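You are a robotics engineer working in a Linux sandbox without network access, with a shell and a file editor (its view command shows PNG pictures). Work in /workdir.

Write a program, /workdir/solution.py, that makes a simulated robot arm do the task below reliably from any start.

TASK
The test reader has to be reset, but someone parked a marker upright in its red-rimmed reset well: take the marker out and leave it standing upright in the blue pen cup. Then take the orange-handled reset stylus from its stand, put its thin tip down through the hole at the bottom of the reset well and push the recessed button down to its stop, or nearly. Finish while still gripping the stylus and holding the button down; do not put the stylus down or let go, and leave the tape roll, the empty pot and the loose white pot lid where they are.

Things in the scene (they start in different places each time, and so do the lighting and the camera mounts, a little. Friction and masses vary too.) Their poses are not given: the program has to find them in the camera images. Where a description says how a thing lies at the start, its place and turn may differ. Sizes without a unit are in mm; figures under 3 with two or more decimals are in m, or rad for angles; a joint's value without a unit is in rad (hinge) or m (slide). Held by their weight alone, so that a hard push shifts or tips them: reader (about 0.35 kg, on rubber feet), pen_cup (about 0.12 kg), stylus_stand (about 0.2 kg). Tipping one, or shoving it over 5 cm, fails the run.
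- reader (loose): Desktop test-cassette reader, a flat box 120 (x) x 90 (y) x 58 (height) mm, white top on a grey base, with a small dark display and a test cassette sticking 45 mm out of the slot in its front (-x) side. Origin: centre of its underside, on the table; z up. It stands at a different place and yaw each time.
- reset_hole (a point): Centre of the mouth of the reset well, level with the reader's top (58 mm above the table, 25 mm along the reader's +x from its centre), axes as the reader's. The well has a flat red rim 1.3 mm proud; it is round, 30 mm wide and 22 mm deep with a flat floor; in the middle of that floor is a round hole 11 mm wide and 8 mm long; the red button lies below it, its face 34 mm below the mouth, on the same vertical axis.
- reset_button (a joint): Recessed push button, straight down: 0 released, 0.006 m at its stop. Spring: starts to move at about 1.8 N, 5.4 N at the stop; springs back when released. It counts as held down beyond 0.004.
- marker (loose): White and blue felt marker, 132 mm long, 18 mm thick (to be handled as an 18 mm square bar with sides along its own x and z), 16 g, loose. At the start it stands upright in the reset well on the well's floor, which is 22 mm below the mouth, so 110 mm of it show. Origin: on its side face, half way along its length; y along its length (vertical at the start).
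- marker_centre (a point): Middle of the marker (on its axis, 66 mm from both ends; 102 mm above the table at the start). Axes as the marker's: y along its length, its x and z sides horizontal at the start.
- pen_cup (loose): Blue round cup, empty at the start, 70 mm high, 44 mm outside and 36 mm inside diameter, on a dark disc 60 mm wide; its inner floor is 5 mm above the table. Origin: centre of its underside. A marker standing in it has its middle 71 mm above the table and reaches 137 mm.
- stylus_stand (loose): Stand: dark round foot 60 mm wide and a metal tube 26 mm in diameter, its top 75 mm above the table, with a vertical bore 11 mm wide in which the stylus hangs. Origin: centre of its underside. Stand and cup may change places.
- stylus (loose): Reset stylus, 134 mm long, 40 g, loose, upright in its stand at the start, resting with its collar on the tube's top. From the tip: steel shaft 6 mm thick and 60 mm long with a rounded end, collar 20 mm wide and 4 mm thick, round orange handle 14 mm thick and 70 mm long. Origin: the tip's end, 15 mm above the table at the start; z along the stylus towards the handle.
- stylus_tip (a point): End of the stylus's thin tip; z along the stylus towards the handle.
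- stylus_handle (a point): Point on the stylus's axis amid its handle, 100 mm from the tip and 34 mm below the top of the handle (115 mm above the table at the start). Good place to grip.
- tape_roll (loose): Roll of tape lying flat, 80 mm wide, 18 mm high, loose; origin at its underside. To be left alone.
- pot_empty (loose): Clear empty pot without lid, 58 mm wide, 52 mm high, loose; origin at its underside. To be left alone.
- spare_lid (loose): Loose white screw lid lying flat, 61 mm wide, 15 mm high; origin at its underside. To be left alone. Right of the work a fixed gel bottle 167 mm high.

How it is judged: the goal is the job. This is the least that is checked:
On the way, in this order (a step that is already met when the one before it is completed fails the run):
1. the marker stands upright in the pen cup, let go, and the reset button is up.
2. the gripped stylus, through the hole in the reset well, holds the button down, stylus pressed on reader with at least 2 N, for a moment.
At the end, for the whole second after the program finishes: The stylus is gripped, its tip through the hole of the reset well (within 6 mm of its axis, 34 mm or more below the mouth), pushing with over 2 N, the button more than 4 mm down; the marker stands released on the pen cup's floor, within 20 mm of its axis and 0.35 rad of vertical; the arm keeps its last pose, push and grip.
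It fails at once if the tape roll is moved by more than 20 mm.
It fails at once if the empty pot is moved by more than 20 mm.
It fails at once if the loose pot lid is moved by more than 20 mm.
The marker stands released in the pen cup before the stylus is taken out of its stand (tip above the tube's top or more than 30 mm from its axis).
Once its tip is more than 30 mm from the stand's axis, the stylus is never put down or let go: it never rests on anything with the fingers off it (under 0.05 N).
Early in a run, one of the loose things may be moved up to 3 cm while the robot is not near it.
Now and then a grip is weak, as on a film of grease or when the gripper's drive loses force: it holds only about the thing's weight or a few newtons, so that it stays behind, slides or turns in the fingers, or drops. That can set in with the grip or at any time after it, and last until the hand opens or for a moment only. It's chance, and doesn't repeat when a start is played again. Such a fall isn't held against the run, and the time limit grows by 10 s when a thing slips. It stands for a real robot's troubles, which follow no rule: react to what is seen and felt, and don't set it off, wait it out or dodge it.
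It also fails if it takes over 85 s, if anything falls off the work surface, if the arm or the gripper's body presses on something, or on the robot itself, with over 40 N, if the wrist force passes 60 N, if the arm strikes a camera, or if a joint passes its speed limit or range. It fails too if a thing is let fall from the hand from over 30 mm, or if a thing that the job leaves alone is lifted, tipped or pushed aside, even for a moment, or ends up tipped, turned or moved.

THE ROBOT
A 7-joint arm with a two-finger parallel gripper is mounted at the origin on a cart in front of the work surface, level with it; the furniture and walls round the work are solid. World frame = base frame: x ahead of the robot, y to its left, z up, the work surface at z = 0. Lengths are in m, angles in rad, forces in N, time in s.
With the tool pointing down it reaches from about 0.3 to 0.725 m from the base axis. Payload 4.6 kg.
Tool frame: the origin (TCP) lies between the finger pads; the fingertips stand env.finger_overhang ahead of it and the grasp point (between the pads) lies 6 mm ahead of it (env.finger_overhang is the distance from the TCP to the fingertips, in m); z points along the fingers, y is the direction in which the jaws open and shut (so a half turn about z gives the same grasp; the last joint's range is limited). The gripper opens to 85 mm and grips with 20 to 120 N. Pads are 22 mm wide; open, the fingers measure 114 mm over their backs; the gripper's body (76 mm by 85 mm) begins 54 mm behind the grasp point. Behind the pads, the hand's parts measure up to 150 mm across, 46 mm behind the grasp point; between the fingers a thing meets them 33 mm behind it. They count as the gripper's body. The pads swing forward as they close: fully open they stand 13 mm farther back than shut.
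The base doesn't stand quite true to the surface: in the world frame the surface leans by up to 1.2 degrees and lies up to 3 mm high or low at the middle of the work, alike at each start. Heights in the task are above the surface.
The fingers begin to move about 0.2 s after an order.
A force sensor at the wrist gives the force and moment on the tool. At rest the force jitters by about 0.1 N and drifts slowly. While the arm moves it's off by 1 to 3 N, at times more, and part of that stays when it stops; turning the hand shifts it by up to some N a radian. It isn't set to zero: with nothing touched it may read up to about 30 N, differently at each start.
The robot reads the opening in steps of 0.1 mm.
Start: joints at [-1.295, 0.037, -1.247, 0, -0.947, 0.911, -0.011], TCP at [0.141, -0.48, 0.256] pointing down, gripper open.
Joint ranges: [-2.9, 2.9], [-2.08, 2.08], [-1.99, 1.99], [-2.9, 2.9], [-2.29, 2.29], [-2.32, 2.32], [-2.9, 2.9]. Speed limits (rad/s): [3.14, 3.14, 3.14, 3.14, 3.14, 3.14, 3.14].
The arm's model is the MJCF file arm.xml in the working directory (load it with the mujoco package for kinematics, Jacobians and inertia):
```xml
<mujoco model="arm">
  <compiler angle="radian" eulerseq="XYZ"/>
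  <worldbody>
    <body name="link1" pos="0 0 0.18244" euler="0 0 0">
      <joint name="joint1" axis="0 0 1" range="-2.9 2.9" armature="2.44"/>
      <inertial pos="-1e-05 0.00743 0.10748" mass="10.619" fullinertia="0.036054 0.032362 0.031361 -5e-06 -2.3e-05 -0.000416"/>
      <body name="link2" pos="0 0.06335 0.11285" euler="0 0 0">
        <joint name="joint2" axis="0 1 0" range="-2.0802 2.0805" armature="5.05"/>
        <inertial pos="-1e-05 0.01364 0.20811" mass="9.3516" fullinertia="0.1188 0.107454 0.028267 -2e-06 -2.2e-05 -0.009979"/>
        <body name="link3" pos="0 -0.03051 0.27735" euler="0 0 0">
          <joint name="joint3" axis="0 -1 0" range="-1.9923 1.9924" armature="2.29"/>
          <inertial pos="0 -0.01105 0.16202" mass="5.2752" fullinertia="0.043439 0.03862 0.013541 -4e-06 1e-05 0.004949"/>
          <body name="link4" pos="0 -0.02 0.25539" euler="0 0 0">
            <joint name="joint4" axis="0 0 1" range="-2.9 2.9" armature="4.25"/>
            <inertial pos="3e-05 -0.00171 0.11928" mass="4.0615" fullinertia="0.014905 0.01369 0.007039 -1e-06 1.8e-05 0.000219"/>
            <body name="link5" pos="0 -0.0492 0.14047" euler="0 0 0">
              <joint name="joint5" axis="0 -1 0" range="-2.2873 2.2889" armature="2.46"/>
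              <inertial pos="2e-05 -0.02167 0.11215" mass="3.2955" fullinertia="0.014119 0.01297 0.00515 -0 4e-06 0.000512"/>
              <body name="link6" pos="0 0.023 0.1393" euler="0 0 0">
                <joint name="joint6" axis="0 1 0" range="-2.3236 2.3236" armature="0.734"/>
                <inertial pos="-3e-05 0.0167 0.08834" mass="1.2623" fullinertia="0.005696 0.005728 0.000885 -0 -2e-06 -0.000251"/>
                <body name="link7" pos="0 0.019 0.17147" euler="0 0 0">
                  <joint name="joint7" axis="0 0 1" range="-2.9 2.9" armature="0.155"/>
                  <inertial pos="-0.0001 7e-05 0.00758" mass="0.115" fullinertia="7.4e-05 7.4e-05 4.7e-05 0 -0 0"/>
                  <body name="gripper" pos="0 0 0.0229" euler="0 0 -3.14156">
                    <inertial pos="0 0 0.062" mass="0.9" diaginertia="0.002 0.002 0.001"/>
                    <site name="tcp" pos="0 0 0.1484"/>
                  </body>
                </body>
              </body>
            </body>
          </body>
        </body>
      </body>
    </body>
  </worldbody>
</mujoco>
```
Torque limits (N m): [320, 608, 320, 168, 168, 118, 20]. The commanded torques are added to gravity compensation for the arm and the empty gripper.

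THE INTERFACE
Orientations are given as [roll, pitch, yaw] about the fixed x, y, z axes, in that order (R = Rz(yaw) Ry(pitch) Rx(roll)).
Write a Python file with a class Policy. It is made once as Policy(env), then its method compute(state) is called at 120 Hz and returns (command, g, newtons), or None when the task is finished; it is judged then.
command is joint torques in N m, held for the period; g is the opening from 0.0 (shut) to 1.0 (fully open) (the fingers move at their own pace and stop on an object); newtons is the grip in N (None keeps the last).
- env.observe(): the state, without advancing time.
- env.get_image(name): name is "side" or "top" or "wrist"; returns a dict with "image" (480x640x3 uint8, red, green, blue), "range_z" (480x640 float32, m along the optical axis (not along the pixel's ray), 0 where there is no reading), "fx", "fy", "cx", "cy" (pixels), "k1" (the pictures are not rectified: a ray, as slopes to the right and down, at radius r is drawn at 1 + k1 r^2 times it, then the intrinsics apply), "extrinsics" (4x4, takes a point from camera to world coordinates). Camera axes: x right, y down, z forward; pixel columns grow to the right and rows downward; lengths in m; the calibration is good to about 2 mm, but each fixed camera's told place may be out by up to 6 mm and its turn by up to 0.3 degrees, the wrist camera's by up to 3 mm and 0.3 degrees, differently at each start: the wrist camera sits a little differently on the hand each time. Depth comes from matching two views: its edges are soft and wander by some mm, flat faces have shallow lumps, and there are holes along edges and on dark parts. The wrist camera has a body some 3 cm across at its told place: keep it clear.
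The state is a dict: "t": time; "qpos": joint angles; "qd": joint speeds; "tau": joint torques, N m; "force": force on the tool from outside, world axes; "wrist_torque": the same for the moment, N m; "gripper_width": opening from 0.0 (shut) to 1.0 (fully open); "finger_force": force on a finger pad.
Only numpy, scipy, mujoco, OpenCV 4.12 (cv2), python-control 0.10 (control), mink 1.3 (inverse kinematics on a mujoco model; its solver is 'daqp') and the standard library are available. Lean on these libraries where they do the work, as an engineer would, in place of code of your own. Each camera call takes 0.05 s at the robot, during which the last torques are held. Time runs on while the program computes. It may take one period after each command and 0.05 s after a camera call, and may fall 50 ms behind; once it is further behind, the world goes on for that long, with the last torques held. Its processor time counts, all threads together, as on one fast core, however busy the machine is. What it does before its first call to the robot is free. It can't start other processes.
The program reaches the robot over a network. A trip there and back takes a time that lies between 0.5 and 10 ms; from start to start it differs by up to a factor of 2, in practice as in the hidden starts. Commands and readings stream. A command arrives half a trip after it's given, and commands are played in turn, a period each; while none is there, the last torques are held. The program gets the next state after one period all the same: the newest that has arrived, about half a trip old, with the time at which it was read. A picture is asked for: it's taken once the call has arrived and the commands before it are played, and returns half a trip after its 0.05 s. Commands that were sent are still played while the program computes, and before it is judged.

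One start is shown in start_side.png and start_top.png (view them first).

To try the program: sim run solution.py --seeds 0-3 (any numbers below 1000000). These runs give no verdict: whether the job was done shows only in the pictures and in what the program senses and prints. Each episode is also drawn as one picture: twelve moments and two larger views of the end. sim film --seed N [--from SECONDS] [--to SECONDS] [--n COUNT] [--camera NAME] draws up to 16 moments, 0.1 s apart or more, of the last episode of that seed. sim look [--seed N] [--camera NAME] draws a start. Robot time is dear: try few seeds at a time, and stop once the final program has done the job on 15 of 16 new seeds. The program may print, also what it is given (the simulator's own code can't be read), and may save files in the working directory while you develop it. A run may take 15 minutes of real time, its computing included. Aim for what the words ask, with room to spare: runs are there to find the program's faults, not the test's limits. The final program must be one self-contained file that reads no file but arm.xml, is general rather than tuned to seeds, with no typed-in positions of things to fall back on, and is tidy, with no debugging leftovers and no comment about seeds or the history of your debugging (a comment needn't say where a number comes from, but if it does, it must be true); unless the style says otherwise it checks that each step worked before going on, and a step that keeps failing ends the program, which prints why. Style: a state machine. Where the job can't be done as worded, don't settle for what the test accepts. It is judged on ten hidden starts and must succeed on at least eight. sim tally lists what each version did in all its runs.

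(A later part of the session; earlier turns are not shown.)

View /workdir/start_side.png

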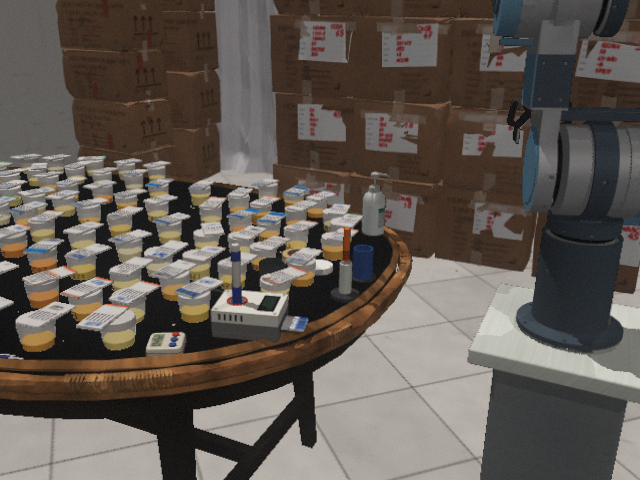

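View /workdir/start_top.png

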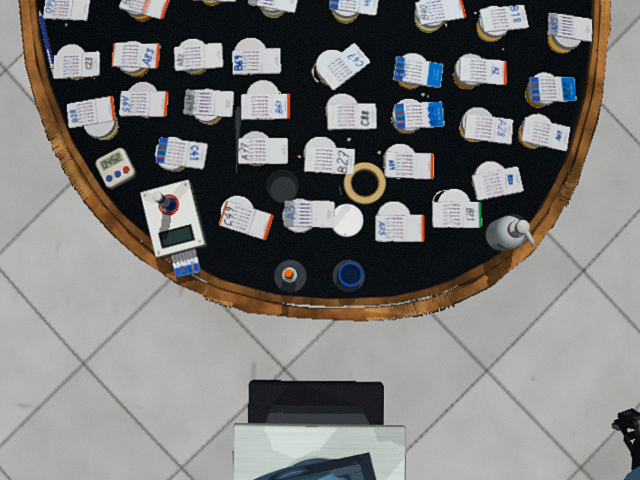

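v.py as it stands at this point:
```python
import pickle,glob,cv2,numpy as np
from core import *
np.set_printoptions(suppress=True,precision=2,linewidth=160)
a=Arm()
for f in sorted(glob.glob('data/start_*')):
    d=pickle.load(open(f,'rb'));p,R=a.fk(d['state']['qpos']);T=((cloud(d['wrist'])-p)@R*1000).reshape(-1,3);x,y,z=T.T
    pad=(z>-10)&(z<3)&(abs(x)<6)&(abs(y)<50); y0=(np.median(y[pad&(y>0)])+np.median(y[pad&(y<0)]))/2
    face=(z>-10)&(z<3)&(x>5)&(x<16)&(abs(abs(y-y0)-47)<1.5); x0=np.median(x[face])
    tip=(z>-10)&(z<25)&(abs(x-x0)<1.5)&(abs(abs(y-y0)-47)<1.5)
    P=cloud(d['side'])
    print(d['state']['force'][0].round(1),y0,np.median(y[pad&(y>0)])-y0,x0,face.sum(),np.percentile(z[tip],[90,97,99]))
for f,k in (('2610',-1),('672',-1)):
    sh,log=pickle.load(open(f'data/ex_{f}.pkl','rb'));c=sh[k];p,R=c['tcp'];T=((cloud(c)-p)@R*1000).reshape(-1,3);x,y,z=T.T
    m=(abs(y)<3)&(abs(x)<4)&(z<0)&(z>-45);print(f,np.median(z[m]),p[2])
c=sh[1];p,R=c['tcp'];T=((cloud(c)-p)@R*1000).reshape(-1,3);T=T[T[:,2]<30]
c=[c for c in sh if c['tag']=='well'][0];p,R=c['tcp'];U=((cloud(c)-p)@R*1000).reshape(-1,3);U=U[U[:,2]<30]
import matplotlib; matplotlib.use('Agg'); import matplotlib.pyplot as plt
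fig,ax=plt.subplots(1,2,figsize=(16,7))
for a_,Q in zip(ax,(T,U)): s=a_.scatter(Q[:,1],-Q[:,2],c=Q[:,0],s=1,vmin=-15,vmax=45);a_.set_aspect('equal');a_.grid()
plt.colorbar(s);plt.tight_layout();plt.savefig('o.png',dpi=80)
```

```bash
cd /workdir; cat > solution.py <<'E'
"""Move the marker from the reset well to the pen cup, then press the reset button with the stylus.

Policy is a state machine. Each state is a generator that yields once per control period and
returns the next state. Marker and stylus are both handled as rods:

    survey -> find -> grip -> lift -> carry -> lower_marker -> release_marker -> find (stylus)
                                            -> aim_stylus -> press -> hold

A rod that slides while it is lifted is put back and gripped anew, one that slides later is
measured again in the hand, and one that falls is searched for and picked up as it lies.
"""
from collections import Counter
from dataclasses import dataclass
from functools import lru_cache

import cv2
import mink
import mujoco
import numpy as np
from scipy import ndimage
from scipy.optimize import least_squares
from scipy.spatial.transform import Rotation

cv2.setNumThreads(1)

DT = 1 / 120
X, Y, Z = np.eye(3)

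# The scene, in m; heights are above the work surface.
READER_SIZE, READER_TOP = np.array([0.120, 0.090]), 0.058
WELL_OFFSET, WELL_FLOOR = 0.025, 0.022
RIM_RADIUS, RIM_PROUD = 0.017, 0.0013
BUTTON_FACE, BUTTON_TRAVEL = 0.034, 0.006
CUP_RADIUS, CUP_TOP, CUP_FLOOR = 0.020, 0.070, 0.005

# The hand, in the tool frame.
FULL_OPENING, PAD_HALF_WIDTH, GRASP_POINT = 0.085, 0.011, 0.006
OPEN_PAD_END = 0.0075        # where the open pads end in the wrist camera's depth picture
CAMERA = np.array([0.075, 0.0035, -0.117])
GRIP_FORCE, FIRM_GRIP_FORCE = 50.0, 90.0

PRESS_FORCE = 9.0            # the button's spring gives 5.4 N at the stop
TRAVEL_HEIGHT = 0.225        # of the TCP: the empty hand clears everything on the table
MAX_VISITS = 6               # to one state with one rod


@dataclass(frozen=True)
class Rod:
    name: str
    length: float
    radius: float            # of the gripped part, as the camera sees it
    body: float              # length of the gripped part, from the top end
    width: float             # between the pads
    start_height: float      # of the top end
    grip_depth: float        # of the top end behind the TCP
    trial_lift: float        # a lift that leaves it inside its holder


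MARKER = Rod("marker", 0.132, 0.0083, 0.132, 0.018, 0.168, 0.028, 0.014)
STYLUS = Rod("stylus", 0.134, 0.007, 0.070, 0.014, 0.149, 0.032, 0.025)


@dataclass
class Pose:
    """A rod's top end, and its direction from there to its lower end."""
    top: np.ndarray
    axis: np.ndarray

    def at(self, distance):
        return self.top + distance * self.axis

    def split(self, points):
        """Distances of points along the axis and from it."""
        along = (points - self.top) @ self.axis
        return along, np.linalg.norm(points - self.top - along[..., None] * self.axis, axis=-1)

    @property
    def lean(self):
        return np.arccos(np.clip(-self.axis[2], -1, 1))


class Failure(Exception):
    """The job cannot go on."""


class Dropped(Exception):
    """The rod is no longer in the hand."""


class Bumped(Exception):
    """The hand met something on a way that should have been free."""


def unit(v):
    return v / np.linalg.norm(v)


def turn(axis, angle):
    return Rotation.from_rotvec(axis * angle).as_matrix()


def bearing(v):
    return np.arctan2(v[1], v[0])


def wrap(angle, period=2 * np.pi):
    return (angle + period / 2) % period - period / 2


def frame(z, yaw):
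    """The orientation with this z axis whose x axis is nearest to the heading yaw."""
    y = unit(np.cross(z, [np.cos(yaw), np.sin(yaw), 0.0]))
    return np.column_stack([np.cross(y, z), y, z])


def smooth(duration):
    """Minimum-jerk progress from 0 to 1, one value per period."""
    steps = max(int(duration / DT), 1)
    u = np.arange(1, steps + 1) / steps
    return u ** 3 * (10 - 15 * u + 6 * u * u)


# ---------------------------------------------------------------- the arm

class Arm:
    """Kinematics, and a computed-torque servo that follows the joint reference q."""
    BANDWIDTH, MAX_SPEED = 22.0, 2.2

    def __init__(self, home):
        self.model = mujoco.MjModel.from_xml_path("arm.xml")
        self.data = mujoco.MjData(self.model)
        self.config = mink.Configuration(self.model)
        self.tcp_task = mink.FrameTask("tcp", "site", 1.0, 0.5, lm_damping=0.1)
        self.posture_task = mink.PostureTask(self.model, cost=0.003 * np.array([0, 1, 1, 1, 1, 1, 0]))
        self.posture_task.set_target(home)
        self.limits = [mink.ConfigurationLimit(self.model, min_distance_from_limits=0.08)]
        self.home = home.copy()
        self.last_q, self.last_speed, self.integral = home.copy(), np.zeros(7), np.zeros(7)
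        self.set_joints(home)

    def fk(self, q):
        self.data.qpos[:] = q
        mujoco.mj_kinematics(self.model, self.data)
        return self.data.site_xpos[0].copy(), self.data.site_xmat[0].reshape(3, 3).copy()

    def wrist_joints(self, q):
        """Places of joints 5, 6 and 7."""
        self.fk(q)
        return self.data.xanchor[4:].copy()

    def ik_step(self, q, p, R, largest):
        self.config.update(q)
        self.tcp_task.set_target(mink.SE3.from_rotation_and_translation(mink.SO3.from_matrix(R), p))
        step = mink.solve_ik(self.config, [self.tcp_task, self.posture_task], 1.0, "daqp",
                             damping=1e-4, limits=self.limits)
        return q + step / max(1.0, np.abs(step).max() / largest)

    def solve(self, p, R):
        """Joint angles for a pose, well inside their ranges, or None."""
        q = self.home.copy()
        q[0] = bearing(p - 0.3 * R[:, 2])
        q[6] = np.clip(wrap(q[0] + np.pi / 2 - bearing(-R[:, 1])), -2.5, 2.5)
        for _ in range(30):
            q, before = self.ik_step(q, p, R, 0.4), q
            if np.abs(q - before).max() < 2e-3:
                break
        reached_p, reached_R = self.fk(q)
        exact = np.linalg.norm(reached_p - p) < 1e-3 and np.abs(reached_R - R).max() < 0.01
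        return q if exact and np.all(np.abs(q) < self.model.jnt_range[:, 1] - 0.12) else None

    def set_joints(self, q):
        self.q = q.copy()
        self.p, self.R = self.fk(q)

    def set_pose(self, p, R):
        self.p, self.R = p, R
        self.q = self.ik_step(self.q, p, R, self.MAX_SPEED * DT)

    def torque(self, q, qd):
        w = self.BANDWIDTH
        speed = (self.q - self.last_q) / DT
        error = self.last_q - q
        self.integral = np.clip(self.integral + 4 * w * w * error * DT, -8, 8)
        acceleration = (np.clip((speed - self.last_speed) / DT, -10, 10) + w * w * error
                        + 1.6 * w * (self.last_speed - qd) + self.integral)
        self.last_q, self.last_speed = self.q.copy(), speed
        self.data.qpos[:] = q
        mujoco.mj_forward(self.model, self.data)
        torque = np.zeros(7)
        mujoco.mj_mulM(self.model, self.data, torque, acceleration)
        return torque


# ---------------------------------------------------------------- seeing

@lru_cache
def pixel_rays(fx, fy, cx, cy, k1):
    v, u = np.mgrid[:480, :640].astype(np.float32)
    x, y = (u - cx) / fx, (v - cy) / fy
    scale = 1.0
    for _ in range(5):
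        scale = 1 + k1 * (x * x + y * y) / scale ** 2
    return np.stack([x / scale, y / scale, np.ones_like(x)], axis=-1).astype(np.float32)


class View:
    """One picture as world points (NaN without a reading), heights above the table and colours."""

    def __init__(self, shot, tcp, R, camera_error):
        self.tcp, self.R = tcp, R
        self.origin = (shot["extrinsics"][:3, 3] - R @ camera_error).astype(np.float32)
        rays = pixel_rays(*(float(shot[k]) for k in ("fx", "fy", "cx", "cy", "k1")))
        self.rays = cv2.transform(rays, shot["extrinsics"][:3, :3])
        depth = np.where(shot["range_z"] > 0, shot["range_z"], np.nan)
        self.xyz = self.origin + self.rays * depth[..., None]
        self.local = cv2.transform(self.xyz, np.c_[R.T, -R.T @ tcp])
        self.hand = ((self.local[..., 2] < 0.032) & (np.abs(self.local[..., 1]) < 0.1)
                     & (np.abs(self.local[..., 0]) < 0.05))
        hue, saturation, self.value = cv2.split(cv2.cvtColor(shot["image"], cv2.COLOR_RGB2HSV))
        vivid = (saturation > 120) & (self.value > 50)
        self.red = vivid & ((hue < 6) | (hue > 172))
        self.orange = vivid & (hue >= 6) & (hue < 23)
        self.blue = vivid & (hue > 98) & (hue < 126)
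        self.plane = np.zeros(3)

    def fit_table(self):
        """Fit z = a x + b y + c to the dark table top; False if too little of it shows."""
        points = self.xyz[::5, ::5]
        points = points[(np.abs(points[..., 2]) < 0.02) & (self.value[::5, ::5] < 90)]
        if len(points) < 1000:
            return False
        A = np.c_[points[:, :2], np.ones(len(points))]
        plane = np.array([0, 0, np.median(points[:, 2])])
        for band in (0.008, 0.004, 0.002, 0.002):
            near = np.abs(A @ plane - points[:, 2]) < band
            plane = np.linalg.lstsq(A[near], points[near, 2], rcond=None)[0]
        self.plane = plane
        return True

    def set_heights(self):
        self.height = self.height_of(self.xyz)

    def height_of(self, p):
        a, b, c = self.plane.astype(np.float32)
        return p[..., 2] - a * p[..., 0] - b * p[..., 1] - c

    def at_height(self, p, height):
        """The point at this height on the vertical through p."""
        return p + (height - self.height_of(p)) * Z

    def distance(self, p):
        """Horizontal distance of each pixel's point from p."""
        return np.hypot(self.xyz[..., 0] - np.float32(p[0]), self.xyz[..., 1] - np.float32(p[1]))


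def blobs(mask, least):
    """The connected parts of a mask that have at least so many pixels, as index pairs."""
    labels, _ = ndimage.label(mask, np.ones((3, 3)))
    for number, box in enumerate(ndimage.find_objects(labels), 1):
        rows, columns = np.nonzero(labels[box] == number)
        if len(rows) >= least:
            yield rows + box[0].start, columns + box[1].start


def fit_circle(points, radius):
    """Centre of a level circle of known radius, or None if the points do not go round one."""
    if len(points) < 60:
        return None
    xy = points[::len(points) // 600 + 1, :2].astype(float)
    fit = least_squares(lambda c: np.hypot(*(xy - c).T) - radius, xy.mean(axis=0),
                        loss="cauchy", f_scale=0.0015, x_scale=0.01)
    on_it = np.abs(fit.fun) < 0.0035
    sectors = np.unique(np.floor(bearing((xy[on_it] - fit.x).T) / (np.pi / 8)))
    if on_it.mean() < 0.5 or len(sectors) < 9:
        return None
    return np.r_[fit.x, np.median(points[:, 2])]


def in_reach(view):
    reach = view.distance(np.zeros(2))
    return (reach > 0.3) & (reach < 0.78) & (view.height < 0.2) & (view.distance(view.tcp) > 0.08)


def overhead_standing(view, rod):
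    """Rough top end of a rod at its start: the slim tall thing that is orange, or stands in a red rim."""
    best, best_score = None, 5
    for blob in blobs(in_reach(view) & (view.height > 0.1), 12):
        points = view.xyz[blob]
        if np.ptp(points[:, :2], axis=0).max() > 0.045:
            continue
        top = np.median(points[points[:, 2] >= np.median(points[:, 2])], axis=0)
        if rod is STYLUS:
            score = view.orange[blob].sum()
        else:
            score = (view.red & (view.distance(top) < 0.03) & (view.height < 0.1)).sum()
        if score > best_score:
            best, best_score = view.at_height(top, rod.start_height), score
    return best


def overhead_cup(view):
    """Rough centre of the cup's mouth: a tall blue thing with free table all round it."""
    best, best_score = None, 0.6
    for blob in blobs(in_reach(view) & view.blue, 120):
        points = view.xyz[blob]
        if np.percentile(view.height[blob], 90) < 0.035:
            continue
        centre = np.percentile(points, [3, 97], axis=0).mean(axis=0)
        distance = view.distance(centre)
        score = np.mean(view.height[(distance > 0.032) & (distance < 0.042)] < 0.025)
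        if score > best_score:
            best, best_score = view.at_height(centre, CUP_TOP), score
    return best


def overhead_fallen(view, before, rod):
    """Rough pose of a rod from the slim ridge that has risen since an earlier overhead view."""
    rise = view.height - cv2.dilate(np.nan_to_num(before.height), np.ones((2, 2), np.uint8))
    risen = in_reach(view) & (rise > 0.004)
    best, best_score = None, 0
    for blob in blobs(cv2.morphologyEx(risen.astype(np.uint8), cv2.MORPH_OPEN, np.ones((2, 2))), 40):
        points = view.xyz[blob].astype(float)
        _, spread, directions = np.linalg.svd(points - points.mean(axis=0), full_matrices=False)
        score = view.orange[blob].sum() if rod is STYLUS else len(points) * (spread[0] > 2 * spread[1])
        if score > best_score:
            axis = directions[0] * (-1 if directions[0, 2] > 0 else 1)
            along = (points - points.mean(axis=0)) @ axis
            best, best_score = Pose(points.mean(axis=0) + along.min() * axis, axis), score
    return best


def fit_rod(view, rod, points):
    """The axis of the cylinder that most points lie on, as a pose through their middle, or None."""
    if len(points) < 150:
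        return None
    points = points[::len(points) // 1200 + 1].astype(float)
    pairs = points[np.random.default_rng(0).integers(len(points), size=(150, 2))]
    lines = [Pose(a, unit(b - a)) for a, b in pairs if np.linalg.norm(b - a) > 0.02]
    if not lines:
        return None
    line = max(lines, key=lambda guess: np.sum(guess.split(points)[1] < rod.radius))
    points = points[line.split(points)[1] < 2 * rod.radius]
    middle = points.mean(axis=0)
    side = unit(np.cross(line.axis, middle - view.origin))
    across = np.array([side, np.cross(side, line.axis)])

    def shifted(x):
        return Pose(middle + x[:2] @ across, unit(line.axis + 20 * x[2:] @ across))

    fit = least_squares(lambda x: shifted(x).split(points)[1] - rod.radius, [0, 0.6 * rod.radius, 0, 0],
                        loss="cauchy", f_scale=0.001, x_scale=0.001, max_nfev=20)
    return shifted(fit.x) if np.mean(np.abs(fit.fun) < 0.002) > 0.4 else None


def see_standing(view, rod, near, radius):
    """Pose of a rod that stands or leans with its top near a point, or None."""
    tall = (view.distance(near) < radius + 0.03) & (view.height > 0.085) & (view.height < 0.18) & ~view.hand
    for blob in sorted(blobs(tall, 150), key=lambda b: np.linalg.norm(view.xyz[b].mean(axis=0)[:2] - near[:2])):
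        points = view.xyz[blob]
        if (view.orange[blob].mean() > 0.3) != (rod is STYLUS):
            continue
        pose = fit_rod(view, rod, points[points[:, 2] < np.percentile(points[:, 2], 95) - 0.005])
        if pose is None:
            continue
        pose.axis *= -np.sign(pose.axis[2])
        along, off = pose.split(points)
        if np.mean(off < rod.radius + 0.004) < 0.8:
            continue
        face = along < np.percentile(along, 4) + 0.0015
        pose.top = np.percentile(points[face], [5, 95], axis=0).mean(axis=0)
        if np.linalg.norm(pose.top[:2] - near[:2]) < radius:
            return pose
    return None


def see_fallen(view, rod, rough):
    """Pose of a fallen rod near a rough pose, or None. The marker's top is its end without the blue cap."""
    along, off = rough.split(view.xyz)
    near = ((off < 0.028) & (along > -0.07) & (along < rod.length + 0.03)
            & (view.height > 0.004) & ~view.hand)
    colour = view.orange if rod is STYLUS else view.blue | (~view.orange & (view.value > 70))
    pose = fit_rod(view, rod, view.xyz[near & colour & (along > 0) & (along < rod.body)])
    if pose is None:
        return None
    points = view.xyz[near]
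    along, off = pose.split(points)
    on_it = (off < rod.radius + 0.002) & colour[near]
    cells = np.round(along / 0.003).astype(int).clip(-70, 70) + 70
    counts = np.bincount(cells[on_it], minlength=141)
    runs, _ = ndimage.label(ndimage.binary_closing(counts > 0.3 * np.percentile(counts[60:80], 75), np.ones(3)))
    if runs[70] == 0:
        return None
    low, high = np.percentile(along[on_it & (runs[cells] == runs[70])], [1, 99])
    if not 0.6 * rod.body < high - low < 1.25 * rod.body:
        return None
    middle = (low + high) / 2
    if rod is STYLUS:
        clue = (off < 0.011) & ~colour[near] & (np.abs(along - middle) < rod.body / 2 + 0.02)
    else:
        clue = on_it & view.blue[near]
    sign = 1 if np.sum(clue & (along > middle + 0.025)) > np.sum(clue & (along < middle - 0.025)) else -1
    return Pose(pose.at(middle - sign * rod.body / 2), sign * pose.axis)


def see_held(view, rod):
    """Pose of the gripped rod in the tool frame, or None. The pads keep it in the tool's x-z plane."""
    local = view.local
    points = local[(np.abs(local[..., 1]) < 0.008) & (np.abs(local[..., 0]) < 0.14)
                   & (local[..., 2] > -0.042) & (local[..., 2] < 0.16)].astype(float)
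    strip = points[np.abs(points[:, 1]) < 0.002][:, [0, 2]]
    near = strip[np.hypot(strip[:, 0], strip[:, 1] - GRASP_POINT) < 0.06]
    if len(near) < 150:
        return None
    # The side that faces the camera is a line; vote for its pitch and its distance from the grasp point.
    pitches = np.radians(np.arange(-28, 90, 1.0))
    distances = (near - [0, GRASP_POINT]) @ np.array([np.cos(pitches), -np.sin(pitches)])
    edges = np.arange(-0.02, 0.035, 0.001)
    votes = np.array([np.convolve(np.histogram(d, edges)[0], [1, 1], "same") for d in distances.T])
    i, j = np.unravel_index(votes.argmax(), votes.shape)
    if votes[i, j] < 100:
        return None
    axis = np.array([np.sin(pitches[i]), 0, np.cos(pitches[i])])
    normal = np.cross(Y, axis)
    pose = Pose(GRASP_POINT * Z + (edges[j] - rod.radius) * normal, axis)
    along, off = pose.split(points)
    pose.top = pose.at(np.percentile(along[(off < rod.radius + 0.001) & (np.abs(points[:, 1]) < 0.003)], 3))
    # Refine on the whole visible length, the stylus's thin shaft included.
    along, off = pose.split(points)
    shaft = (along > rod.body + 0.022) & (along < rod.length - 0.008)
    body = (along > 0.004) & (along < min(rod.body - 0.004, rod.length - 0.03))
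    side = np.median(points[shaft & (off < 0.007), 1]) if np.sum(shaft & (off < 0.007)) > 20 else 0.0
    aside = np.abs(points[:, 1] - side * along / 0.11)
    error = (points - pose.top) @ normal - np.where(shaft, 0.003, rod.radius)
    use = ((body & (aside < 0.002)) | (shaft & (aside < 0.001))) & (np.abs(error) < 0.004)
    if use.sum() < 60:
        return None
    slope, shift = np.polyfit(along[use], error[use], 1)
    return Pose(pose.top + shift * normal, unit(axis + slope * normal + side / 0.11 * Y))


def see_cup(view, near):
    """Centre of the cup's mouth, or None."""
    rim = (view.distance(near) < 0.06) & view.blue & (np.abs(view.height - CUP_TOP) < 0.004)
    return fit_circle(view.xyz[rim], CUP_RADIUS)


def see_well(view, near):
    """Centre of the well's mouth, from the red rim's pixels cast on the reader's top, or None."""
    distance = view.distance(near)
    level = (distance < 0.055) & (np.abs(view.height - READER_TOP) < 0.005)
    if level.sum() < 500:
        return None
    top = np.median(view.height[level])
    rays = view.rays[view.red & level]
    descent = view.height_of(view.origin) - view.height_of(view.origin + rays)
    points = view.origin + rays * ((view.height_of(view.origin) - top - RIM_PROUD) / descent)[:, None]
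    centre = fit_circle(points, RIM_RADIUS)
    return None if centre is None else view.at_height(centre, top)


def see_reader_yaw(view, well):
    """The yaw at which the reader's outline covers most of the level top round the well."""
    level = (view.distance(well) < 0.1) & (np.abs(view.height - view.height_of(well)) < 0.002)
    offsets = view.xyz[level][::10, :2] - well[:2]
    yaws = np.radians(np.arange(0, 360, 2.0))
    along = offsets @ np.array([np.cos(yaws), np.sin(yaws)]) + WELL_OFFSET
    across = offsets @ np.array([-np.sin(yaws), np.cos(yaws)])
    inside = (np.abs(along) < READER_SIZE[0] / 2) & (np.abs(across) < READER_SIZE[1] / 2)
    return yaws[inside.sum(axis=0).argmax()]


def see_camera_error(view):
    """How far the wrist camera's told place is out, from where the open pads appear, or None."""
    points = view.local[view.hand]
    x, y, z = points.T
    inner = (z > -0.01) & (z < 0.003) & (np.abs(x) < 0.006) & (np.abs(y) < 0.05)
    if min(np.sum(inner & (y > 0)), np.sum(inner & (y < 0))) < 30:
        return None
    dy = (np.median(y[inner & (y > 0)]) + np.median(y[inner & (y < 0)])) / 2
    flank = (z > -0.01) & (x > 0.005) & (x < 0.017) & (np.abs(np.abs(y - dy) - 0.047) < 0.0015)
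    if flank.sum() < 30:
        return None
    face = np.median(x[flank & (z < 0.003)])
    end = np.percentile(z[flank & (np.abs(x - face) < 0.0015)], 97)
    return np.clip([face - PAD_HALF_WIDTH, dy, end - OPEN_PAD_END], -0.004, 0.004)


class HeightMap:
    """The highest point last seen in each cell of the table."""
    CELL, SIZE = 0.004, 500

    def __init__(self):
        self.z = np.full((self.SIZE, self.SIZE), -0.1, np.float32)

    def cells(self, points):
        index = np.round(points[:, :2] / self.CELL).astype(int) + self.SIZE // 2
        return tuple(index.clip(0, self.SIZE - 1).T)

    def update(self, points):
        cells = self.cells(points)
        self.z[cells] = -0.1
        np.maximum.at(self.z, cells, points[:, 2])

    def erase(self, pose, rod):
        """Take out a rod that is about to be gripped."""
        line = np.array([pose.at(d) for d in np.linspace(0, rod.length, 35)])
        reach = np.arange(-4, 5) * self.CELL
        for shift in ([dx, dy, 0] for dx in reach for dy in reach if np.hypot(dx, dy) < 0.018):
            cells = self.cells(line + shift)
            own = self.z[cells] < max(line[0, 2], line[-1, 2]) + 2 * rod.radius
            self.z[cells[0][own], cells[1][own]] = min(line[0, 2], line[-1, 2]) - rod.radius

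    def grown(self, margin):
        size = 2 * round(margin / self.CELL) + 1
        return cv2.dilate(self.z, cv2.getStructuringElement(cv2.MORPH_ELLIPSE, (size, size)))

    def clearance(self, points, grown):
        return np.min(points[:, 2] - grown[self.cells(points)])


def hand_outline(opening):
    """Points on the fingers, their linkage, the gripper's body and the camera, in the tool frame."""
    def box(x, y, z):
        axes = [np.linspace(low, high, int((high - low) / 0.007) + 2) for low, high in (x, y, z)]
        return np.stack(np.meshgrid(*axes), axis=-1).reshape(-1, 3)

    half = opening / 2
    side = np.vstack([box((-0.011, 0.011), (half, half + 0.015), (0.004, 0.018)),
                      box((-0.014, 0.014), (half, half + 0.024), (-0.018, 0.0)),
                      box((-0.018, 0.018), (0.0, min(half + 0.05, 0.075)), (-0.05, -0.022)),
                      box((-0.038, 0.038), (0.0, 0.07), (-0.075, -0.055))])
    return np.vstack([side, side * [1, -1, 1], CAMERA + box(*[(-0.02, 0.02)] * 3)])


# ---------------------------------------------------------------- the job

class Policy:
    def __init__(self, env):
        self.env = env
        self.arm = self.state = self.force = None
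        self.opening, self.grip_force = FULL_OPENING, GRIP_FORCE
        self.camera_error, self.plane, self.up = np.zeros(3), np.zeros(3), Z
        self.map = HeightMap()
        self.rod = MARKER
        self.rough = None        # where to look for the rod
        self.found = None        # its pose before the grip
        self.held = None         # its pose in the tool frame while it is gripped
        self.cup = self.well = self.marker_yaw = self.last_overhead = None
        self.misses = 0
        self.machine = self.run()

    def compute(self, state):
        self.state = state
        if self.arm is None:
            self.arm, self.force = Arm(state["qpos"]), state["force"]
        self.force = 0.6 * self.force + 0.4 * state["force"]
        try:
            next(self.machine)
        except StopIteration:
            return None
        return self.arm.torque(state["qpos"], state["qd"]), self.opening / FULL_OPENING, self.grip_force

    def run(self):
        step, visits = self.survey, Counter()
        try:
            while step is not None:
                visits[self.rod, step] += 1
                if visits[self.rod, step] > MAX_VISITS:
                    raise Failure(f"'{step.__name__}' keeps failing with the {self.rod.name}")
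                try:
                    step = yield from step()
                except Dropped:
                    self.say(f"the {self.rod.name} has left the fingers")
                    step = self.after_drop
                except Bumped:
                    self.say(f"unexpected contact in '{step.__name__}'")
                    step = self.after_bump
            self.say("done: the button is held down")
        except Failure as failure:
            self.say(f"giving up: {failure}")

    def say(self, text):
        print(f"{self.state['t']:5.1f} s  {text}")

    # ------------------------------------------------------------ senses

    @property
    def width(self):
        return self.state["gripper_width"] * FULL_OPENING

    def picture(self, camera):
        """Take a picture at rest and enter it in the height map."""
        yield from self.wait(0.12)
        tcp, R = self.arm.fk(self.state["qpos"])
        view = View(self.env.get_image(camera), tcp, R, self.camera_error * (camera == "wrist"))
        yield
        if not view.fit_table():
            view.plane = self.plane
        elif camera == "wrist":
            self.plane = view.plane
            self.up = unit(0.7 * self.up + 0.3 * np.r_[-view.plane[:2], 1])
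        view.set_heights()
        yield
        things = (np.abs(view.height) < 0.2) & ~view.hand
        if camera == "top":
            things &= view.distance(tcp) > 0.09
        points = view.xyz[things] if camera == "top" else view.xyz[::2, ::2][things[::2, ::2]]
        if self.held is not None:
            along, off = Pose(tcp + R @ self.held.top, R @ self.held.axis).split(points)
            points = points[(off > 0.022) | (along > self.rod.length + 0.06)]
        self.map.update(points)
        yield
        return view

    def check_hold(self):
        """Measure the rod in the hand again; returns the view and how far its lower end has moved."""
        view = yield from self.picture("wrist")
        held = see_held(view, self.rod)
        if held is None:
            raise Dropped
        moved = np.linalg.norm(held.at(self.rod.length) - self.held.at(self.rod.length))
        self.held = held
        return view, moved

    def note_slip(self, moved):
        if moved > 0.004:
            self.say(f"the {self.rod.name} has slid {1000 * moved:.0f} mm in the fingers")
            self.grip_force = FIRM_GRIP_FORCE
        return moved > 0.004

    def lower_end(self):
        p, R = self.arm.fk(self.state["qpos"])
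        return p + R @ self.held.at(self.rod.length)

    # ------------------------------------------------------------ motions

    def tick(self):
        if self.held is not None and self.width < self.rod.width / 2:
            raise Dropped
        yield

    def wait(self, duration):
        for _ in range(round(duration / DT)):
            yield from self.tick()

    def halt(self):
        self.arm.set_joints(self.state["qpos"])

    def move(self, p, R=None, speed=0.25, acceleration=1.0, limit=15.0):
        """Move in a straight line; Bumped if the force changes by more than the limit."""
        p0, R0, tare = self.arm.p, self.arm.R, self.force
        rotation = np.zeros(3) if R is None else Rotation.from_matrix(R @ R0.T).as_rotvec()
        length, angle = np.linalg.norm(p - p0), np.linalg.norm(rotation)
        duration = max(1.875 * length / speed, np.sqrt(5.8 * length / acceleration),
                       1.875 * angle / 1.6, np.sqrt(5.8 * angle / 6.0))
        for u in smooth(duration):
            self.arm.set_pose(p0 + u * (p - p0), turn(rotation, u) @ R0)
            yield from self.guard(tare, limit)

    def swing(self, p, R, speed=1.5):
        """Move to a pose in joint space, well above the table."""
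        goal, start, tare = self.arm.solve(p, R), self.arm.q, self.force
        if goal is None:
            raise Failure(f"the {self.rod.name} is out of reach")
        angle = np.abs(goal - start).max()
        for u in smooth(max(1.875 * angle / speed, np.sqrt(5.8 * angle / 3.0))):
            self.arm.set_joints(start + u * (goal - start))
            yield from self.guard(tare, 25.0)

    def guard(self, tare, limit):
        if np.linalg.norm(self.force - tare) > limit:
            self.halt()
            raise Bumped
        yield from self.tick()

    def feel(self, direction, distance, speed, limit, tare):
        """Advance, slowing at the end of the way, until it pushes back; returns whether it did."""
        start, gone, pace = self.arm.p, 0.0, 0.0
        while gone < distance:
            if np.linalg.norm(self.force - tare) > limit:
                self.halt()
                return True
            pace = min(speed, pace + 0.3 * DT, 0.012 + 3.0 * max(distance - gone - 0.008, 0))
            gone += pace * DT
            self.arm.set_pose(start + gone * direction, self.arm.R)
            yield from self.tick()
        return False

    def set_opening(self, opening):
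        """Order the fingers and wait until they have come to rest."""
        self.opening = opening
        yield from self.wait(0.3)
        for _ in range(25):
            before = self.width
            yield from self.wait(0.06)
            if abs(self.width - before) < 0.0003:
                return

    def let_go(self):
        self.held, self.grip_force = None, GRIP_FORCE
        yield from self.set_opening(0.045)

    def rise(self):
        """Back the empty hand out along its fingers, then up to the travel height."""
        if self.arm.p[2] < TRAVEL_HEIGHT - 0.03:
            yield from self.move(self.arm.p - 0.065 * self.arm.R[:, 2], limit=30.0)
        if self.arm.p[2] < TRAVEL_HEIGHT - 0.05:
            yield from self.move(np.r_[self.arm.p[:2], TRAVEL_HEIGHT], limit=30.0)

    def hover(self, point, height=TRAVEL_HEIGHT):
        """Bring the empty hand above a point, pointing down, with the camera on the far side."""
        p, R = np.r_[point[:2], height], frame(-Z, bearing(point))
        if self.arm.p[2] < height - 0.02:
            yield from self.move(np.r_[self.arm.p[:2], height])
        yield from self.swing(p, R)

    # ------------------------------------------------------------ plans

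    def room(self, p, R, outline, grown):
        """Height to spare under the hand and wrist at a pose; None if the arm cannot take it."""
        spare = self.map.clearance(p + outline @ R.T, grown)
        q = self.arm.solve(p, R) if spare > -0.002 else None
        if q is None:
            return None
        joints = self.arm.wrist_joints(q)
        if np.hypot(*joints[:, :2].T).min() < 0.26:
            return None
        links = np.vstack([np.linspace(joints[0], joints[1], 5), np.linspace(joints[1], p - 0.09 * R[:, 2], 10)])
        radii = np.r_[np.full(5, 0.075), np.linspace(0.075, 0.045, 10)]
        under = self.map.grown(0.05)[self.map.cells(links)]
        return spare if np.all(links[:, 2] - radii > under) else None

    def upright(self, held, yaw):
        """The hand's orientation that makes a held rod plumb, with the jaws' axis set by yaw."""
        y = unit(Y - held.axis[1] * held.axis)
        return frame(-self.up, yaw) @ np.array([np.cross(y, held.axis), y, held.axis])

    def plan_delivery(self, held):
        """The orientation in which to put the held rod into its target, or None."""
        mouth, depth = (self.cup, CUP_TOP - CUP_FLOOR) if self.rod is MARKER else (self.well, BUTTON_FACE + BUTTON_TRAVEL)
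        outline, grown = hand_outline(0.045), self.map.grown(0.016)
        for offset in sorted(np.radians(np.arange(-180, 180, 20)), key=abs):
            R = self.upright(held, bearing(mouth) + offset)
            p = mouth - depth * self.up - R @ held.at(self.rod.length)
            fits = self.room(p, R, outline, grown) is not None and self.arm.solve(p + 0.16 * Z, R) is not None
            yield
            if fits:
                return R
        return None

    def grips_from_above(self, pose):
        """Grips along a standing rod, the handiest first; the marker is taken across two flats."""
        ahead = bearing(pose.top)
        if self.rod is MARKER:
            offsets = wrap(self.marker_yaw - ahead, np.pi / 2) + np.pi / 2 * np.arange(-1, 2)
        else:
            offsets = np.radians(np.arange(-100, 101, 20))
        for offset in sorted(offsets, key=abs):
            yield pose, pose.at(self.rod.grip_depth), frame(pose.axis, ahead + offset), 0.045, 0.012

    def grips_aslant(self, pose):
        """Grips on a fallen rod with the hand aslant, so that it can be turned upright afterwards."""
        choices = [pose]
        if self.rod is MARKER and pose.lean > 1.3:
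            choices.append(Pose(pose.at(self.rod.length), -pose.axis))
        for margin, opening in ((0.008, 0.04), (0.004, 0.028)):
            for rod_pose in choices:
                for tilt in np.radians([45, 35, 25, 15]):
                    R = frame(turn(unit(np.cross(rod_pose.axis, Z)), min(tilt, rod_pose.lean)) @ -Z, bearing(rod_pose.axis))
                    for distance in (0.035, 0.05, 0.02):
                        point = rod_pose.at(distance)
                        p = point - 0.012 * R[:, 2]
                        corner = p + 0.025 * R[:, 2] - PAD_HALF_WIDTH * R[:, 0]
                        sunk = self.plane @ [*corner[:2], 1] + 0.002 - corner[2]
                        yield rod_pose, p + max(sunk, 0) * Z, R, opening, margin

    def plan_grip(self, pose):
        """The first grip that has room, both here and at the rod's target."""
        self.map.erase(pose, self.rod)
        standing = pose.lean < 0.6
        for rod_pose, p, R, opening, margin in self.grips_from_above(pose) if standing else self.grips_aslant(pose):
            outline, grown = hand_outline(opening), self.map.grown(margin)
            fits = all(self.room(p - back * R[:, 2], R, outline, grown) is not None for back in (0, 0.03, 0.06))
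            yield
            if not fits:
                continue
            held = Pose(R.T @ (rod_pose.top - p), R.T @ rod_pose.axis)
            if standing or (yield from self.plan_delivery(held)) is not None:
                return rod_pose, p, R, opening, held
        raise Failure(f"there is no room to grip the {self.rod.name} where it is")

    # ------------------------------------------------------------ states

    def survey(self):
        """Calibrate the wrist camera on the fingers and find the things from overhead."""
        error = see_camera_error((yield from self.picture("wrist")))
        view = self.last_overhead = yield from self.picture("top")
        marker, self.cup = overhead_standing(view, MARKER), overhead_cup(view)
        if error is None or marker is None or self.cup is None:
            self.say("the fingers, the marker or the cup did not show")
            return self.survey
        self.camera_error = self.camera_error + error
        self.rough = Pose(marker, -Z)
        return self.find

    def find(self):
        """Measure the rod with the wrist camera."""
        standing = self.rough.lean < 0.6
        point = self.rough.top if standing else self.rough.at(self.rod.body / 2)
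        self.opening = FULL_OPENING
        yield from self.hover(point if standing else point - 0.03 * unit(point * [1, 1, 0]))
        view = yield from self.picture("wrist")
        self.found = see_standing(view, self.rod, point, 0.055) if standing else see_fallen(view, self.rod, self.rough)
        if self.found is None:
            self.say(f"the {self.rod.name} is not where it was expected")
            return self.search
        if self.found.lean < 0.07:
            self.found.axis = -self.up
        if self.well is None:
            yield
            self.well = see_well(view, self.found.top)
            if self.well is None:
                return self.search
            self.marker_yaw = see_reader_yaw(view, self.well)
        return self.grip

    def grip(self):
        """Close the fingers on the rod and check their width."""
        self.found, p, R, self.opening, held = yield from self.plan_grip(self.found)
        above = p - 0.06 * R[:, 2]
        if self.found.lean >= 0.6:
            yield from self.swing(np.r_[above[:2], TRAVEL_HEIGHT], R)
        yield from self.move(above, R)
        yield from self.move(p, speed=0.1, limit=8.0)
        yield from self.set_opening(0.0)
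        if not 0.75 * self.rod.width < self.width < 1.45 * self.rod.width:
            self.say(f"the fingers closed to {1000 * self.width:.0f} mm, not on the {self.rod.name}")
            return self.start_over
        self.held = held
        return self.lift

    def lift(self):
        """Lift the rod clear, checking on the way that it comes along."""
        lying = self.found.lean > 1.2
        out = Z if lying else -self.found.axis
        yield from self.check_hold()
        yield from self.move(self.arm.p + self.rod.trial_lift * out, acceleration=0.4, limit=20.0)
        _, moved = yield from self.check_hold()
        if self.note_slip(moved):
            return self.put_back
        end = self.lower_end()
        yield from self.move(self.arm.p + max(CUP_TOP + 0.018 - end[2], 0.02) / out[2] * out, acceleration=0.5)
        _, moved = yield from self.check_hold()
        return self.put_back if self.note_slip(moved) and not lying else self.carry

    def put_back(self):
        """Set a slipping rod down where it came from, to grip it anew."""
        goal = self.found.at(self.rod.length)
        down = -Z if self.found.lean > 1.2 else self.found.axis
        way = goal - self.lower_end()
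        if way @ down > self.rod.trial_lift + 0.005:
            yield from self.move(self.arm.p + way - (way @ down) * down)
        yield from self.feel(down, max(way @ down, 0) + 0.001, 0.05, 3.0, self.force)
        return self.start_over

    def start_over(self):
        """Let go, back off and look at the rod again."""
        yield from self.let_go()
        yield from self.rise()
        self.rough = self.found
        return self.find

    def carry(self):
        """Carry the rod, upright, over whatever is in the way to just above its target."""
        view = yield from self.picture("top")
        if self.rod is MARKER:
            cup = overhead_cup(view)
            self.cup = self.cup if cup is None else cup
        mouth = self.cup if self.rod is MARKER else self.well
        R = yield from self.plan_delivery(self.held)
        if R is None:
            raise Failure(f"the arm has no room to bring the {self.rod.name} in upright")
        end = self.held.at(self.rod.length)
        above = mouth + 0.02 * self.up - R @ end
        if Rotation.from_matrix(R @ self.arm.R.T).magnitude() > 1.8 or abs(self.held.axis[0]) > 0.3:
            yield from self.move(np.r_[self.arm.p[:2], max(self.arm.p[2], 0.27)], acceleration=0.6)
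            yield from self.swing(np.r_[above[:2], 0.27], R)
        else:
            way = np.linspace(self.lower_end(), mouth, 100)
            height = self.map.grown(0.032)[self.map.cells(way)].max() + 0.018 - (R @ end)[2]
            height = max(height, above[2])
            if height > self.arm.p[2] + 0.006:
                yield from self.move(np.r_[self.arm.p[:2], height], acceleration=0.5)
            yield from self.move(np.r_[above[:2], height], R, speed=0.4, acceleration=0.8)
        if self.arm.p[2] > above[2] + 0.02:
            _, moved = yield from self.check_hold()
            self.note_slip(moved)
            yield from self.move(mouth + 0.025 * self.up - R @ self.held.at(self.rod.length), acceleration=0.6, limit=8.0)
        return self.lower_marker if self.rod is MARKER else self.aim_stylus

    def line_up(self, point):
        """Make the held rod plumb, with its lower end at a point."""
        R = self.upright(self.held, bearing(self.arm.R[:, 1]) + np.pi / 2)
        end = self.held.at(self.rod.length)
        short = (point - self.lower_end()) @ self.up
        if short > 0.003:
            yield from self.move(self.arm.p + short * self.up, acceleration=0.5)
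        yield from self.move(point - R @ end, R, acceleration=0.4, limit=8.0)

    def lower_marker(self):
        """Lower the marker onto the cup's floor."""
        view, moved = yield from self.check_hold()
        self.note_slip(moved)
        cup = see_cup(view, self.cup)
        if cup is None:
            self.say("the cup is not under the marker")
            yield from self.move(self.arm.p + 0.03 * Z, acceleration=0.5)
            view, _ = yield from self.check_hold()
            cup = see_cup(view, self.cup)
            if cup is None:
                return self.carry
        self.cup = cup
        yield from self.line_up(cup + 0.008 * self.up)
        yield from self.wait(0.1)
        yield from self.feel(-self.up, 0.008 + CUP_TOP - CUP_FLOOR + 0.003, 0.05, 3.0, self.force)
        yield from self.check_hold()
        gap = (self.lower_end() - cup) @ self.up + CUP_TOP - CUP_FLOOR
        if gap > 0.012:
            self.say(f"the marker stopped {1000 * gap:.0f} mm above the cup's floor")
            yield from self.move(self.arm.p + (CUP_TOP + 0.02 - gap) * self.up, acceleration=0.5, limit=30.0)
            return self.lower_marker
        return self.release_marker

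    def release_marker(self):
        yield from self.let_go()
        yield from self.rise()
        return self.check_cup

    def check_cup(self):
        """See that the marker stands on the cup's floor, then turn to the stylus."""
        if self.arm.R[2, 2] > -0.95 or np.linalg.norm(self.arm.p[:2] - self.cup[:2]) > 0.03:
            yield from self.hover(self.cup)
        view = yield from self.picture("wrist")
        pose = see_standing(view, MARKER, self.cup, 0.045)
        if pose is None or abs(view.height_of(pose.top) - CUP_FLOOR - MARKER.length) > 0.012:
            self.say("the marker is not standing in the cup")
            return self.search
        self.say(f"the marker stands in the cup, leaning {pose.lean:.2f} rad")
        stylus = overhead_standing(self.last_overhead, STYLUS)
        self.rod = STYLUS
        if stylus is None:
            return self.search
        self.rough = Pose(stylus, -Z)
        return self.find

    def aim_stylus(self):
        """Line the tip up with the well, both measured in the same picture."""
        for _ in range(4):
            view, moved = yield from self.check_hold()
            self.note_slip(moved)
            well = see_well(view, self.well)
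            if well is None:
                self.say("the well is not under the stylus")
                yield from self.move(self.arm.p + 0.02 * Z, acceleration=0.5)
                return self.aim_stylus
            self.well = well
            # After a miss, try round the measured centre.
            angle = 2.4 * self.misses
            goal = well + 0.006 * self.up + 0.003 * (self.misses > 1) * np.array([np.cos(angle), np.sin(angle), 0])
            error = np.linalg.norm(goal - self.lower_end())
            yield from self.line_up(goal)
            if error < 0.002:
                return self.press
        return self.aim_stylus

    def push(self, tare, duration):
        """Push down until the force has settled at PRESS_FORCE, giving way sideways."""
        settled = 0.0
        while settled < duration:
            force = self.force - tare
            along = force @ self.up
            sideways = force - along * self.up
            excess = max(np.linalg.norm(sideways) - 1.5, 0.0)
            velocity = -0.009 * np.clip((PRESS_FORCE - along) / 6, -2, 1) * self.up
            if excess > 0:
                velocity += min(0.002 * excess, 0.005) * unit(sideways)
            self.arm.set_pose(self.arm.p + velocity * DT, self.arm.R)
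            fingertips = self.arm.p + self.env.finger_overhang * self.arm.R[:, 2]
            if (fingertips - self.well) @ self.up < 0.012:
                return False
            settled = settled + DT if along > PRESS_FORCE - 1.5 else 0.0
            yield from self.tick()
        return True

    def press(self):
        """Go down through the hole and push; the tip's depth tells the button's stop from the well's floor."""
        yield from self.wait(0.1)
        tare = self.force
        yield from self.feel(-self.up, 0.006 + WELL_FLOOR - 0.002, 0.04, 3.0, tare)
        pressing = yield from self.push(tare, 0.3)
        _, moved = yield from self.check_hold()
        self.note_slip(moved)
        depth = (self.well - self.lower_end()) @ self.up
        if pressing and depth > BUTTON_FACE + BUTTON_TRAVEL - 0.003:
            self.say(f"the tip is {1000 * depth:.1f} mm below the mouth")
            self.tare = tare
            return self.hold
        self.say(f"the tip stopped {1000 * depth:.0f} mm below the mouth")
        self.misses += 1
        yield from self.move(self.arm.p + (max(depth, 0) + 0.008) * self.up, acceleration=0.4, limit=30.0)
        return self.aim_stylus

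    def hold(self):
        """Finish once the push is steady."""
        if not (yield from self.push(self.tare, 0.15)):
            raise Failure("the stylus slides through the fingers")
        self.say(f"pushing with {(self.force - self.tare) @ self.up:.1f} N")
        return None

    def after_drop(self):
        """Open the hand and look first in the holder, if any, that the rod was over."""
        end = self.lower_end()
        yield from self.let_go()
        yield from self.rise()
        if self.rod is MARKER and np.linalg.norm(end[:2] - self.cup[:2]) < 0.03:
            return self.check_cup
        if min(np.linalg.norm(end[:2] - p[:2]) for p in (self.well, self.found.top)) < 0.03:
            self.rough = Pose(end, -Z)
            return self.find
        return self.search

    def after_bump(self):
        """Back off from an unexpected contact and take the step again."""
        if self.held is None:
            yield from self.rise()
            return self.find
        yield from self.move(self.arm.p + 0.03 * Z, acceleration=0.5, limit=40.0)
        _, moved = yield from self.check_hold()
        self.note_slip(moved)
        return self.carry

    def search(self):
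        """Swing the arm aside and look for the rod from overhead."""
        self.opening = FULL_OPENING
        side = np.sign(self.arm.p[1]) * 1.0
        yield from self.hover(0.5 * np.array([np.cos(side), np.sin(side)]), 0.26)
        view = yield from self.picture("top")
        top = overhead_standing(view, self.rod)
        self.rough = overhead_fallen(view, self.last_overhead, self.rod) if top is None else Pose(top, -Z)
        if self.rough is None:
            raise Failure(f"the {self.rod.name} is nowhere to be seen")
        if self.rod is MARKER and self.rough.lean < 0.6 and np.linalg.norm(self.rough.top[:2] - self.cup[:2]) < 0.04:
            return self.check_cup
        return self.find
E
cat > dbg_tail.py <<'E'

# ---- development wrapper
import pickle as _pk, traceback as _tb
_Base=Policy
class _Env:
    def __init__(s,env,pol): s.env=env; s.pol=pol; s.finger_overhang=env.finger_overhang; s.shots=[]
    def get_image(s,n):
        c=s.env.get_image(n); p=s.pol
        s.shots.append(dict(c,name=n,t=p.state['t'],q=p.state['qpos'],err=p.camera_error,held=None if p.held is None else (p.held.top,p.held.axis),rod=p.rod.name,rough=None if p.rough is None else (p.rough.top,p.rough.axis),plane=p.plane)); return c
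class Policy(_Base):
    def __init__(s,env):
        super().__init__(None); s.env=_Env(env,s); s.log=[]; s.id=None; s.trace=[]
    def compute(s,st):
        if s.id is None: s.id='%d_%d'%(abs(st['force'][0])*100,abs(st['force'][1])*100); print('id',s.id)
        try: r=super().compute(st)
        except Exception: print(_tb.format_exc()); r=None
        g=s.machine.gi_yieldfrom
        if g is not None and (not s.trace or s.trace[-1][0]!=g.__name__): s.trace.append((g.__name__,round(st['t'],1)))
        s.log.append(np.r_[st['t'],st['qpos'],st['force'],st['gripper_width']*85,st['finger_force'],s.arm.p])
        if r is None:
            print(' '.join('%s@%s'%x for x in s.trace)); _pk.dump((s.env.shots,np.array(s.log)),open('data/r_%s.pkl'%s.id,'wb'))
        return r
E
cat > off.py <<'E'
import pickle,glob,time
from solution import *
np.set_printoptions(suppress=True,precision=4,linewidth=160)
home=np.array([-1.295, 0.037, -1.247, 0, -0.947, 0.911, -0.011]); arm=Arm(home)
def mk(c,q,err=np.zeros(3)):
    v=View(c,*arm.fk(q),err); v.ok=v.fit_table(); v.set_heights(); return v
if __name__=='__main__':
  for f in sorted(glob.glob('data/start_*')):
    d=pickle.load(open(f,'rb'));q=d['state']['qpos'];t=time.time();v=mk(d['top'],q);t1=time.time()
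    print(overhead_standing(v,MARKER),overhead_standing(v,STYLUS),overhead_cup(v),see_camera_error(mk(d['wrist'],q)),mk(d['wrist'],q).ok,t1-t,time.time()-t1)
  for f in('2610','672'):
    sh,_=pickle.load(open(f'data/ex_{f}.pkl','rb')); e=see_camera_error(mk(sh[1],sh[1]['q'])); rod=MARKER
    for c in sh[2:]:
        v=mk(c,c['q'],e);tag=c['tag'];t=time.time()
        if tag=='sty': rod=STYLUS
        o=[]
        if tag in('cup','over'): o.append(see_cup(v,v.tcp))
        if tag in('mk','sty','out'): o.append(see_standing(v,rod,v.tcp,.055))
        if tag in('mk','well','mouth'): w=see_well(v,v.tcp); o+=[w,see_reader_yaw(v,w)]
        if tag in('g','lift','over','in','well','mouth','end'): h=see_held(v,rod); o+=[h,h.at(rod.length)]
        print(tag,v.ok,*o,round(time.time()-t,3))
  for yaw in(-2,-1,0,1,2): 
    t=time.time();print(arm.solve(np.array([.5,.1,.2]),frame(-Z,yaw)),time.time()-t)
E
python off.py
```

```text
[0.5418 0.2388 0.1687] [ 0.4492 -0.2084  0.1518] [ 0.4429 -0.051   0.072 ] [-0.0022  0.0011  0.0008] False 0.05081462860107422 0.08668375015258789
[0.5397 0.2602 0.1626] [0.4328 0.0715 0.1457] [ 0.4645 -0.2588  0.0702] [ 0.0003  0.0009 -0.0016] False 0.012147903442382812 0.07233691215515137
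[0.5416 0.296  0.1642] [ 0.4215 -0.0917  0.1466] [0.4378 0.0421 0.0671] [-0.0009 -0.0013 -0.0007] False 0.015280961990356445 0.08066964149475098
[0.5555 0.2529 0.1538] [ 0.428  -0.1404  0.1376] [0.4308 0.0055 0.0577] [0.0008 0.0008 0.0012] False 0.015162467956542969 0.07790684700012207
[0.5549 0.2718 0.1575] [ 0.4498 -0.2013  0.1423] [ 0.4346 -0.0781  0.0624] [0.002  0.0014 0.0001] False 0.014680147171020508 0.060691118240356445
cup True [0.4659 0.0245 0.0665] 0.014
mk True Pose(top=array([0.5471, 0.2936, 0.1634]), axis=array([ 0.0011, -0.0144, -0.9999])) [0.5468 0.292  0.0537] 0.3490658503988659 0.027
g True Pose(top=array([-0.0007,  0.    , -0.0196]), axis=array([0.0012, 0.    , 1.    ])) [-0.0005  0.      0.1124] 0.008
lift True Pose(top=array([-0.0007,  0.    , -0.0196]), axis=array([0.0027, 0.    , 1.    ])) [-0.0003  0.      0.1124] 0.008
over True [0.466  0.024  0.0665] Pose(top=array([-0.0006,  0.    , -0.0196]), axis=array([-0.0006,  0.    ,  1.    ])) [-0.0007  0.      0.1124] 0.014
in True Pose(top=array([-0.0007,  0.    , -0.0196]), axis=array([0.004, 0.   , 1.   ])) [-0.0002  0.      0.1124] 0.009
out True Pose(top=array([0.4656, 0.0275, 0.1344]), axis=array([ 0.0123, -0.0068, -0.9999])) 0.012
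sty True Pose(top=array([ 0.4263, -0.0993,  0.1472]), axis=array([ 0.0004, -0.0127, -0.9999])) 0.013
g True Pose(top=array([-0.0005,  0.    , -0.0236]), axis=array([0.0052, 0.    , 1.    ])) [0.0002 0.     0.1104] 0.008
lift True Pose(top=array([-0.0004,  0.    , -0.0235]), axis=array([0.0042, 0.0021, 1.    ])) [0.0001 0.0003 0.1105] 0.007
well True [0.5467 0.292  0.0535] 0.3490658503988659 Pose(top=array([-0.0004,  0.    , -0.0233]), axis=array([ 0.0032, -0.0012,  1.    ])) [ 0.     -0.0002  0.1107] 0.02
mouth True [0.5467 0.2921 0.0535] 0.3490658503988659 Pose(top=array([-0.0005,  0.    , -0.0234]), axis=array([ 0.0044, -0.0017,  1.    ])) [ 0.0001 -0.0002  0.1106] 0.02
end True Pose(top=array([-0.0005,  0.    , -0.0356]), axis=array([ 0.0061, -0.0011,  1.    ])) [ 0.0003 -0.0001  0.0984] 0.01
cup True [ 0.4533 -0.0422  0.066 ] 0.005
mk True Pose(top=array([0.5404, 0.2437, 0.1632]), axis=array([ 0.0017, -0.0095, -1.    ])) [0.5399 0.2418 0.053 ] 5.969026041820607 0.027
g True Pose(top=array([ 0.0004,  0.    , -0.021 ]), axis=array([0.0083, 0.    , 1.    ])) [0.0014 0.     0.111 ] 0.008
lift True Pose(top=array([ 0.0003,  0.    , -0.021 ]), axis=array([0.0088, 0.    , 1.    ])) [0.0015 0.     0.111 ] 0.007
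over True [ 0.4529 -0.0418  0.0661] Pose(top=array([ 0.0004,  0.    , -0.021 ]), axis=array([0.0097, 0.    , 1.    ])) [0.0016 0.     0.1109] 0.014
in True Pose(top=array([ 0.0003,  0.    , -0.0211]), axis=array([0.0115, 0.    , 0.9999])) [0.0018 0.     0.1109] 0.009
out True Pose(top=array([ 0.453 , -0.0406,  0.1343]), axis=array([ 0.0129, -0.0185, -0.9997])) 0.013
sty True Pose(top=array([ 0.4475, -0.2126,  0.1476]), axis=array([ 0.0117, -0.0174, -0.9998])) 0.014
g True Pose(top=array([ 0.0007,  0.    , -0.0248]), axis=array([0.0118, 0.    , 0.9999])) [0.0023 0.     0.1092] 0.009
lift True Pose(top=array([ 0.0007,  0.    , -0.0248]), axis=array([0.0086, 0.0061, 0.9999])) [0.0018 0.0008 0.1092] 0.008
well True [0.5399 0.2419 0.0531] 5.969026041820607 Pose(top=array([ 0.0008,  0.    , -0.0247]), axis=array([0.0088, 0.0044, 1.    ])) [0.0019 0.0006 0.1093] 0.022
mouth True [0.5399 0.2419 0.0531] 5.969026041820607 Pose(top=array([ 0.0008,  0.    , -0.0247]), axis=array([0.0091, 0.0053, 0.9999])) [0.002  0.0007 0.1093] 0.021
end True Pose(top=array([ 0.0007,  0.    , -0.0248]), axis=array([0.0108, 0.0043, 0.9999])) [0.0022 0.0006 0.1092] 0.008
[ 0.1863  0.0642 -1.3395  0.     -0.919   0.8189  2.1863] 0.0012402534484863281
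[ 0.1863  0.0642 -1.3395  0.     -0.919   0.8189  1.1863] 0.0005407333374023438
[ 0.1863  0.0642 -1.3395  0.     -0.919   0.8189  0.1863] 0.00048804283142089844
[ 0.1863  0.0642 -1.3395  0.     -0.919   0.8189 -0.8137] 0.0004413127899169922
[ 0.1863  0.0642 -1.3395  0.     -0.919   0.8189 -1.8137] 0.0005121231079101562
```

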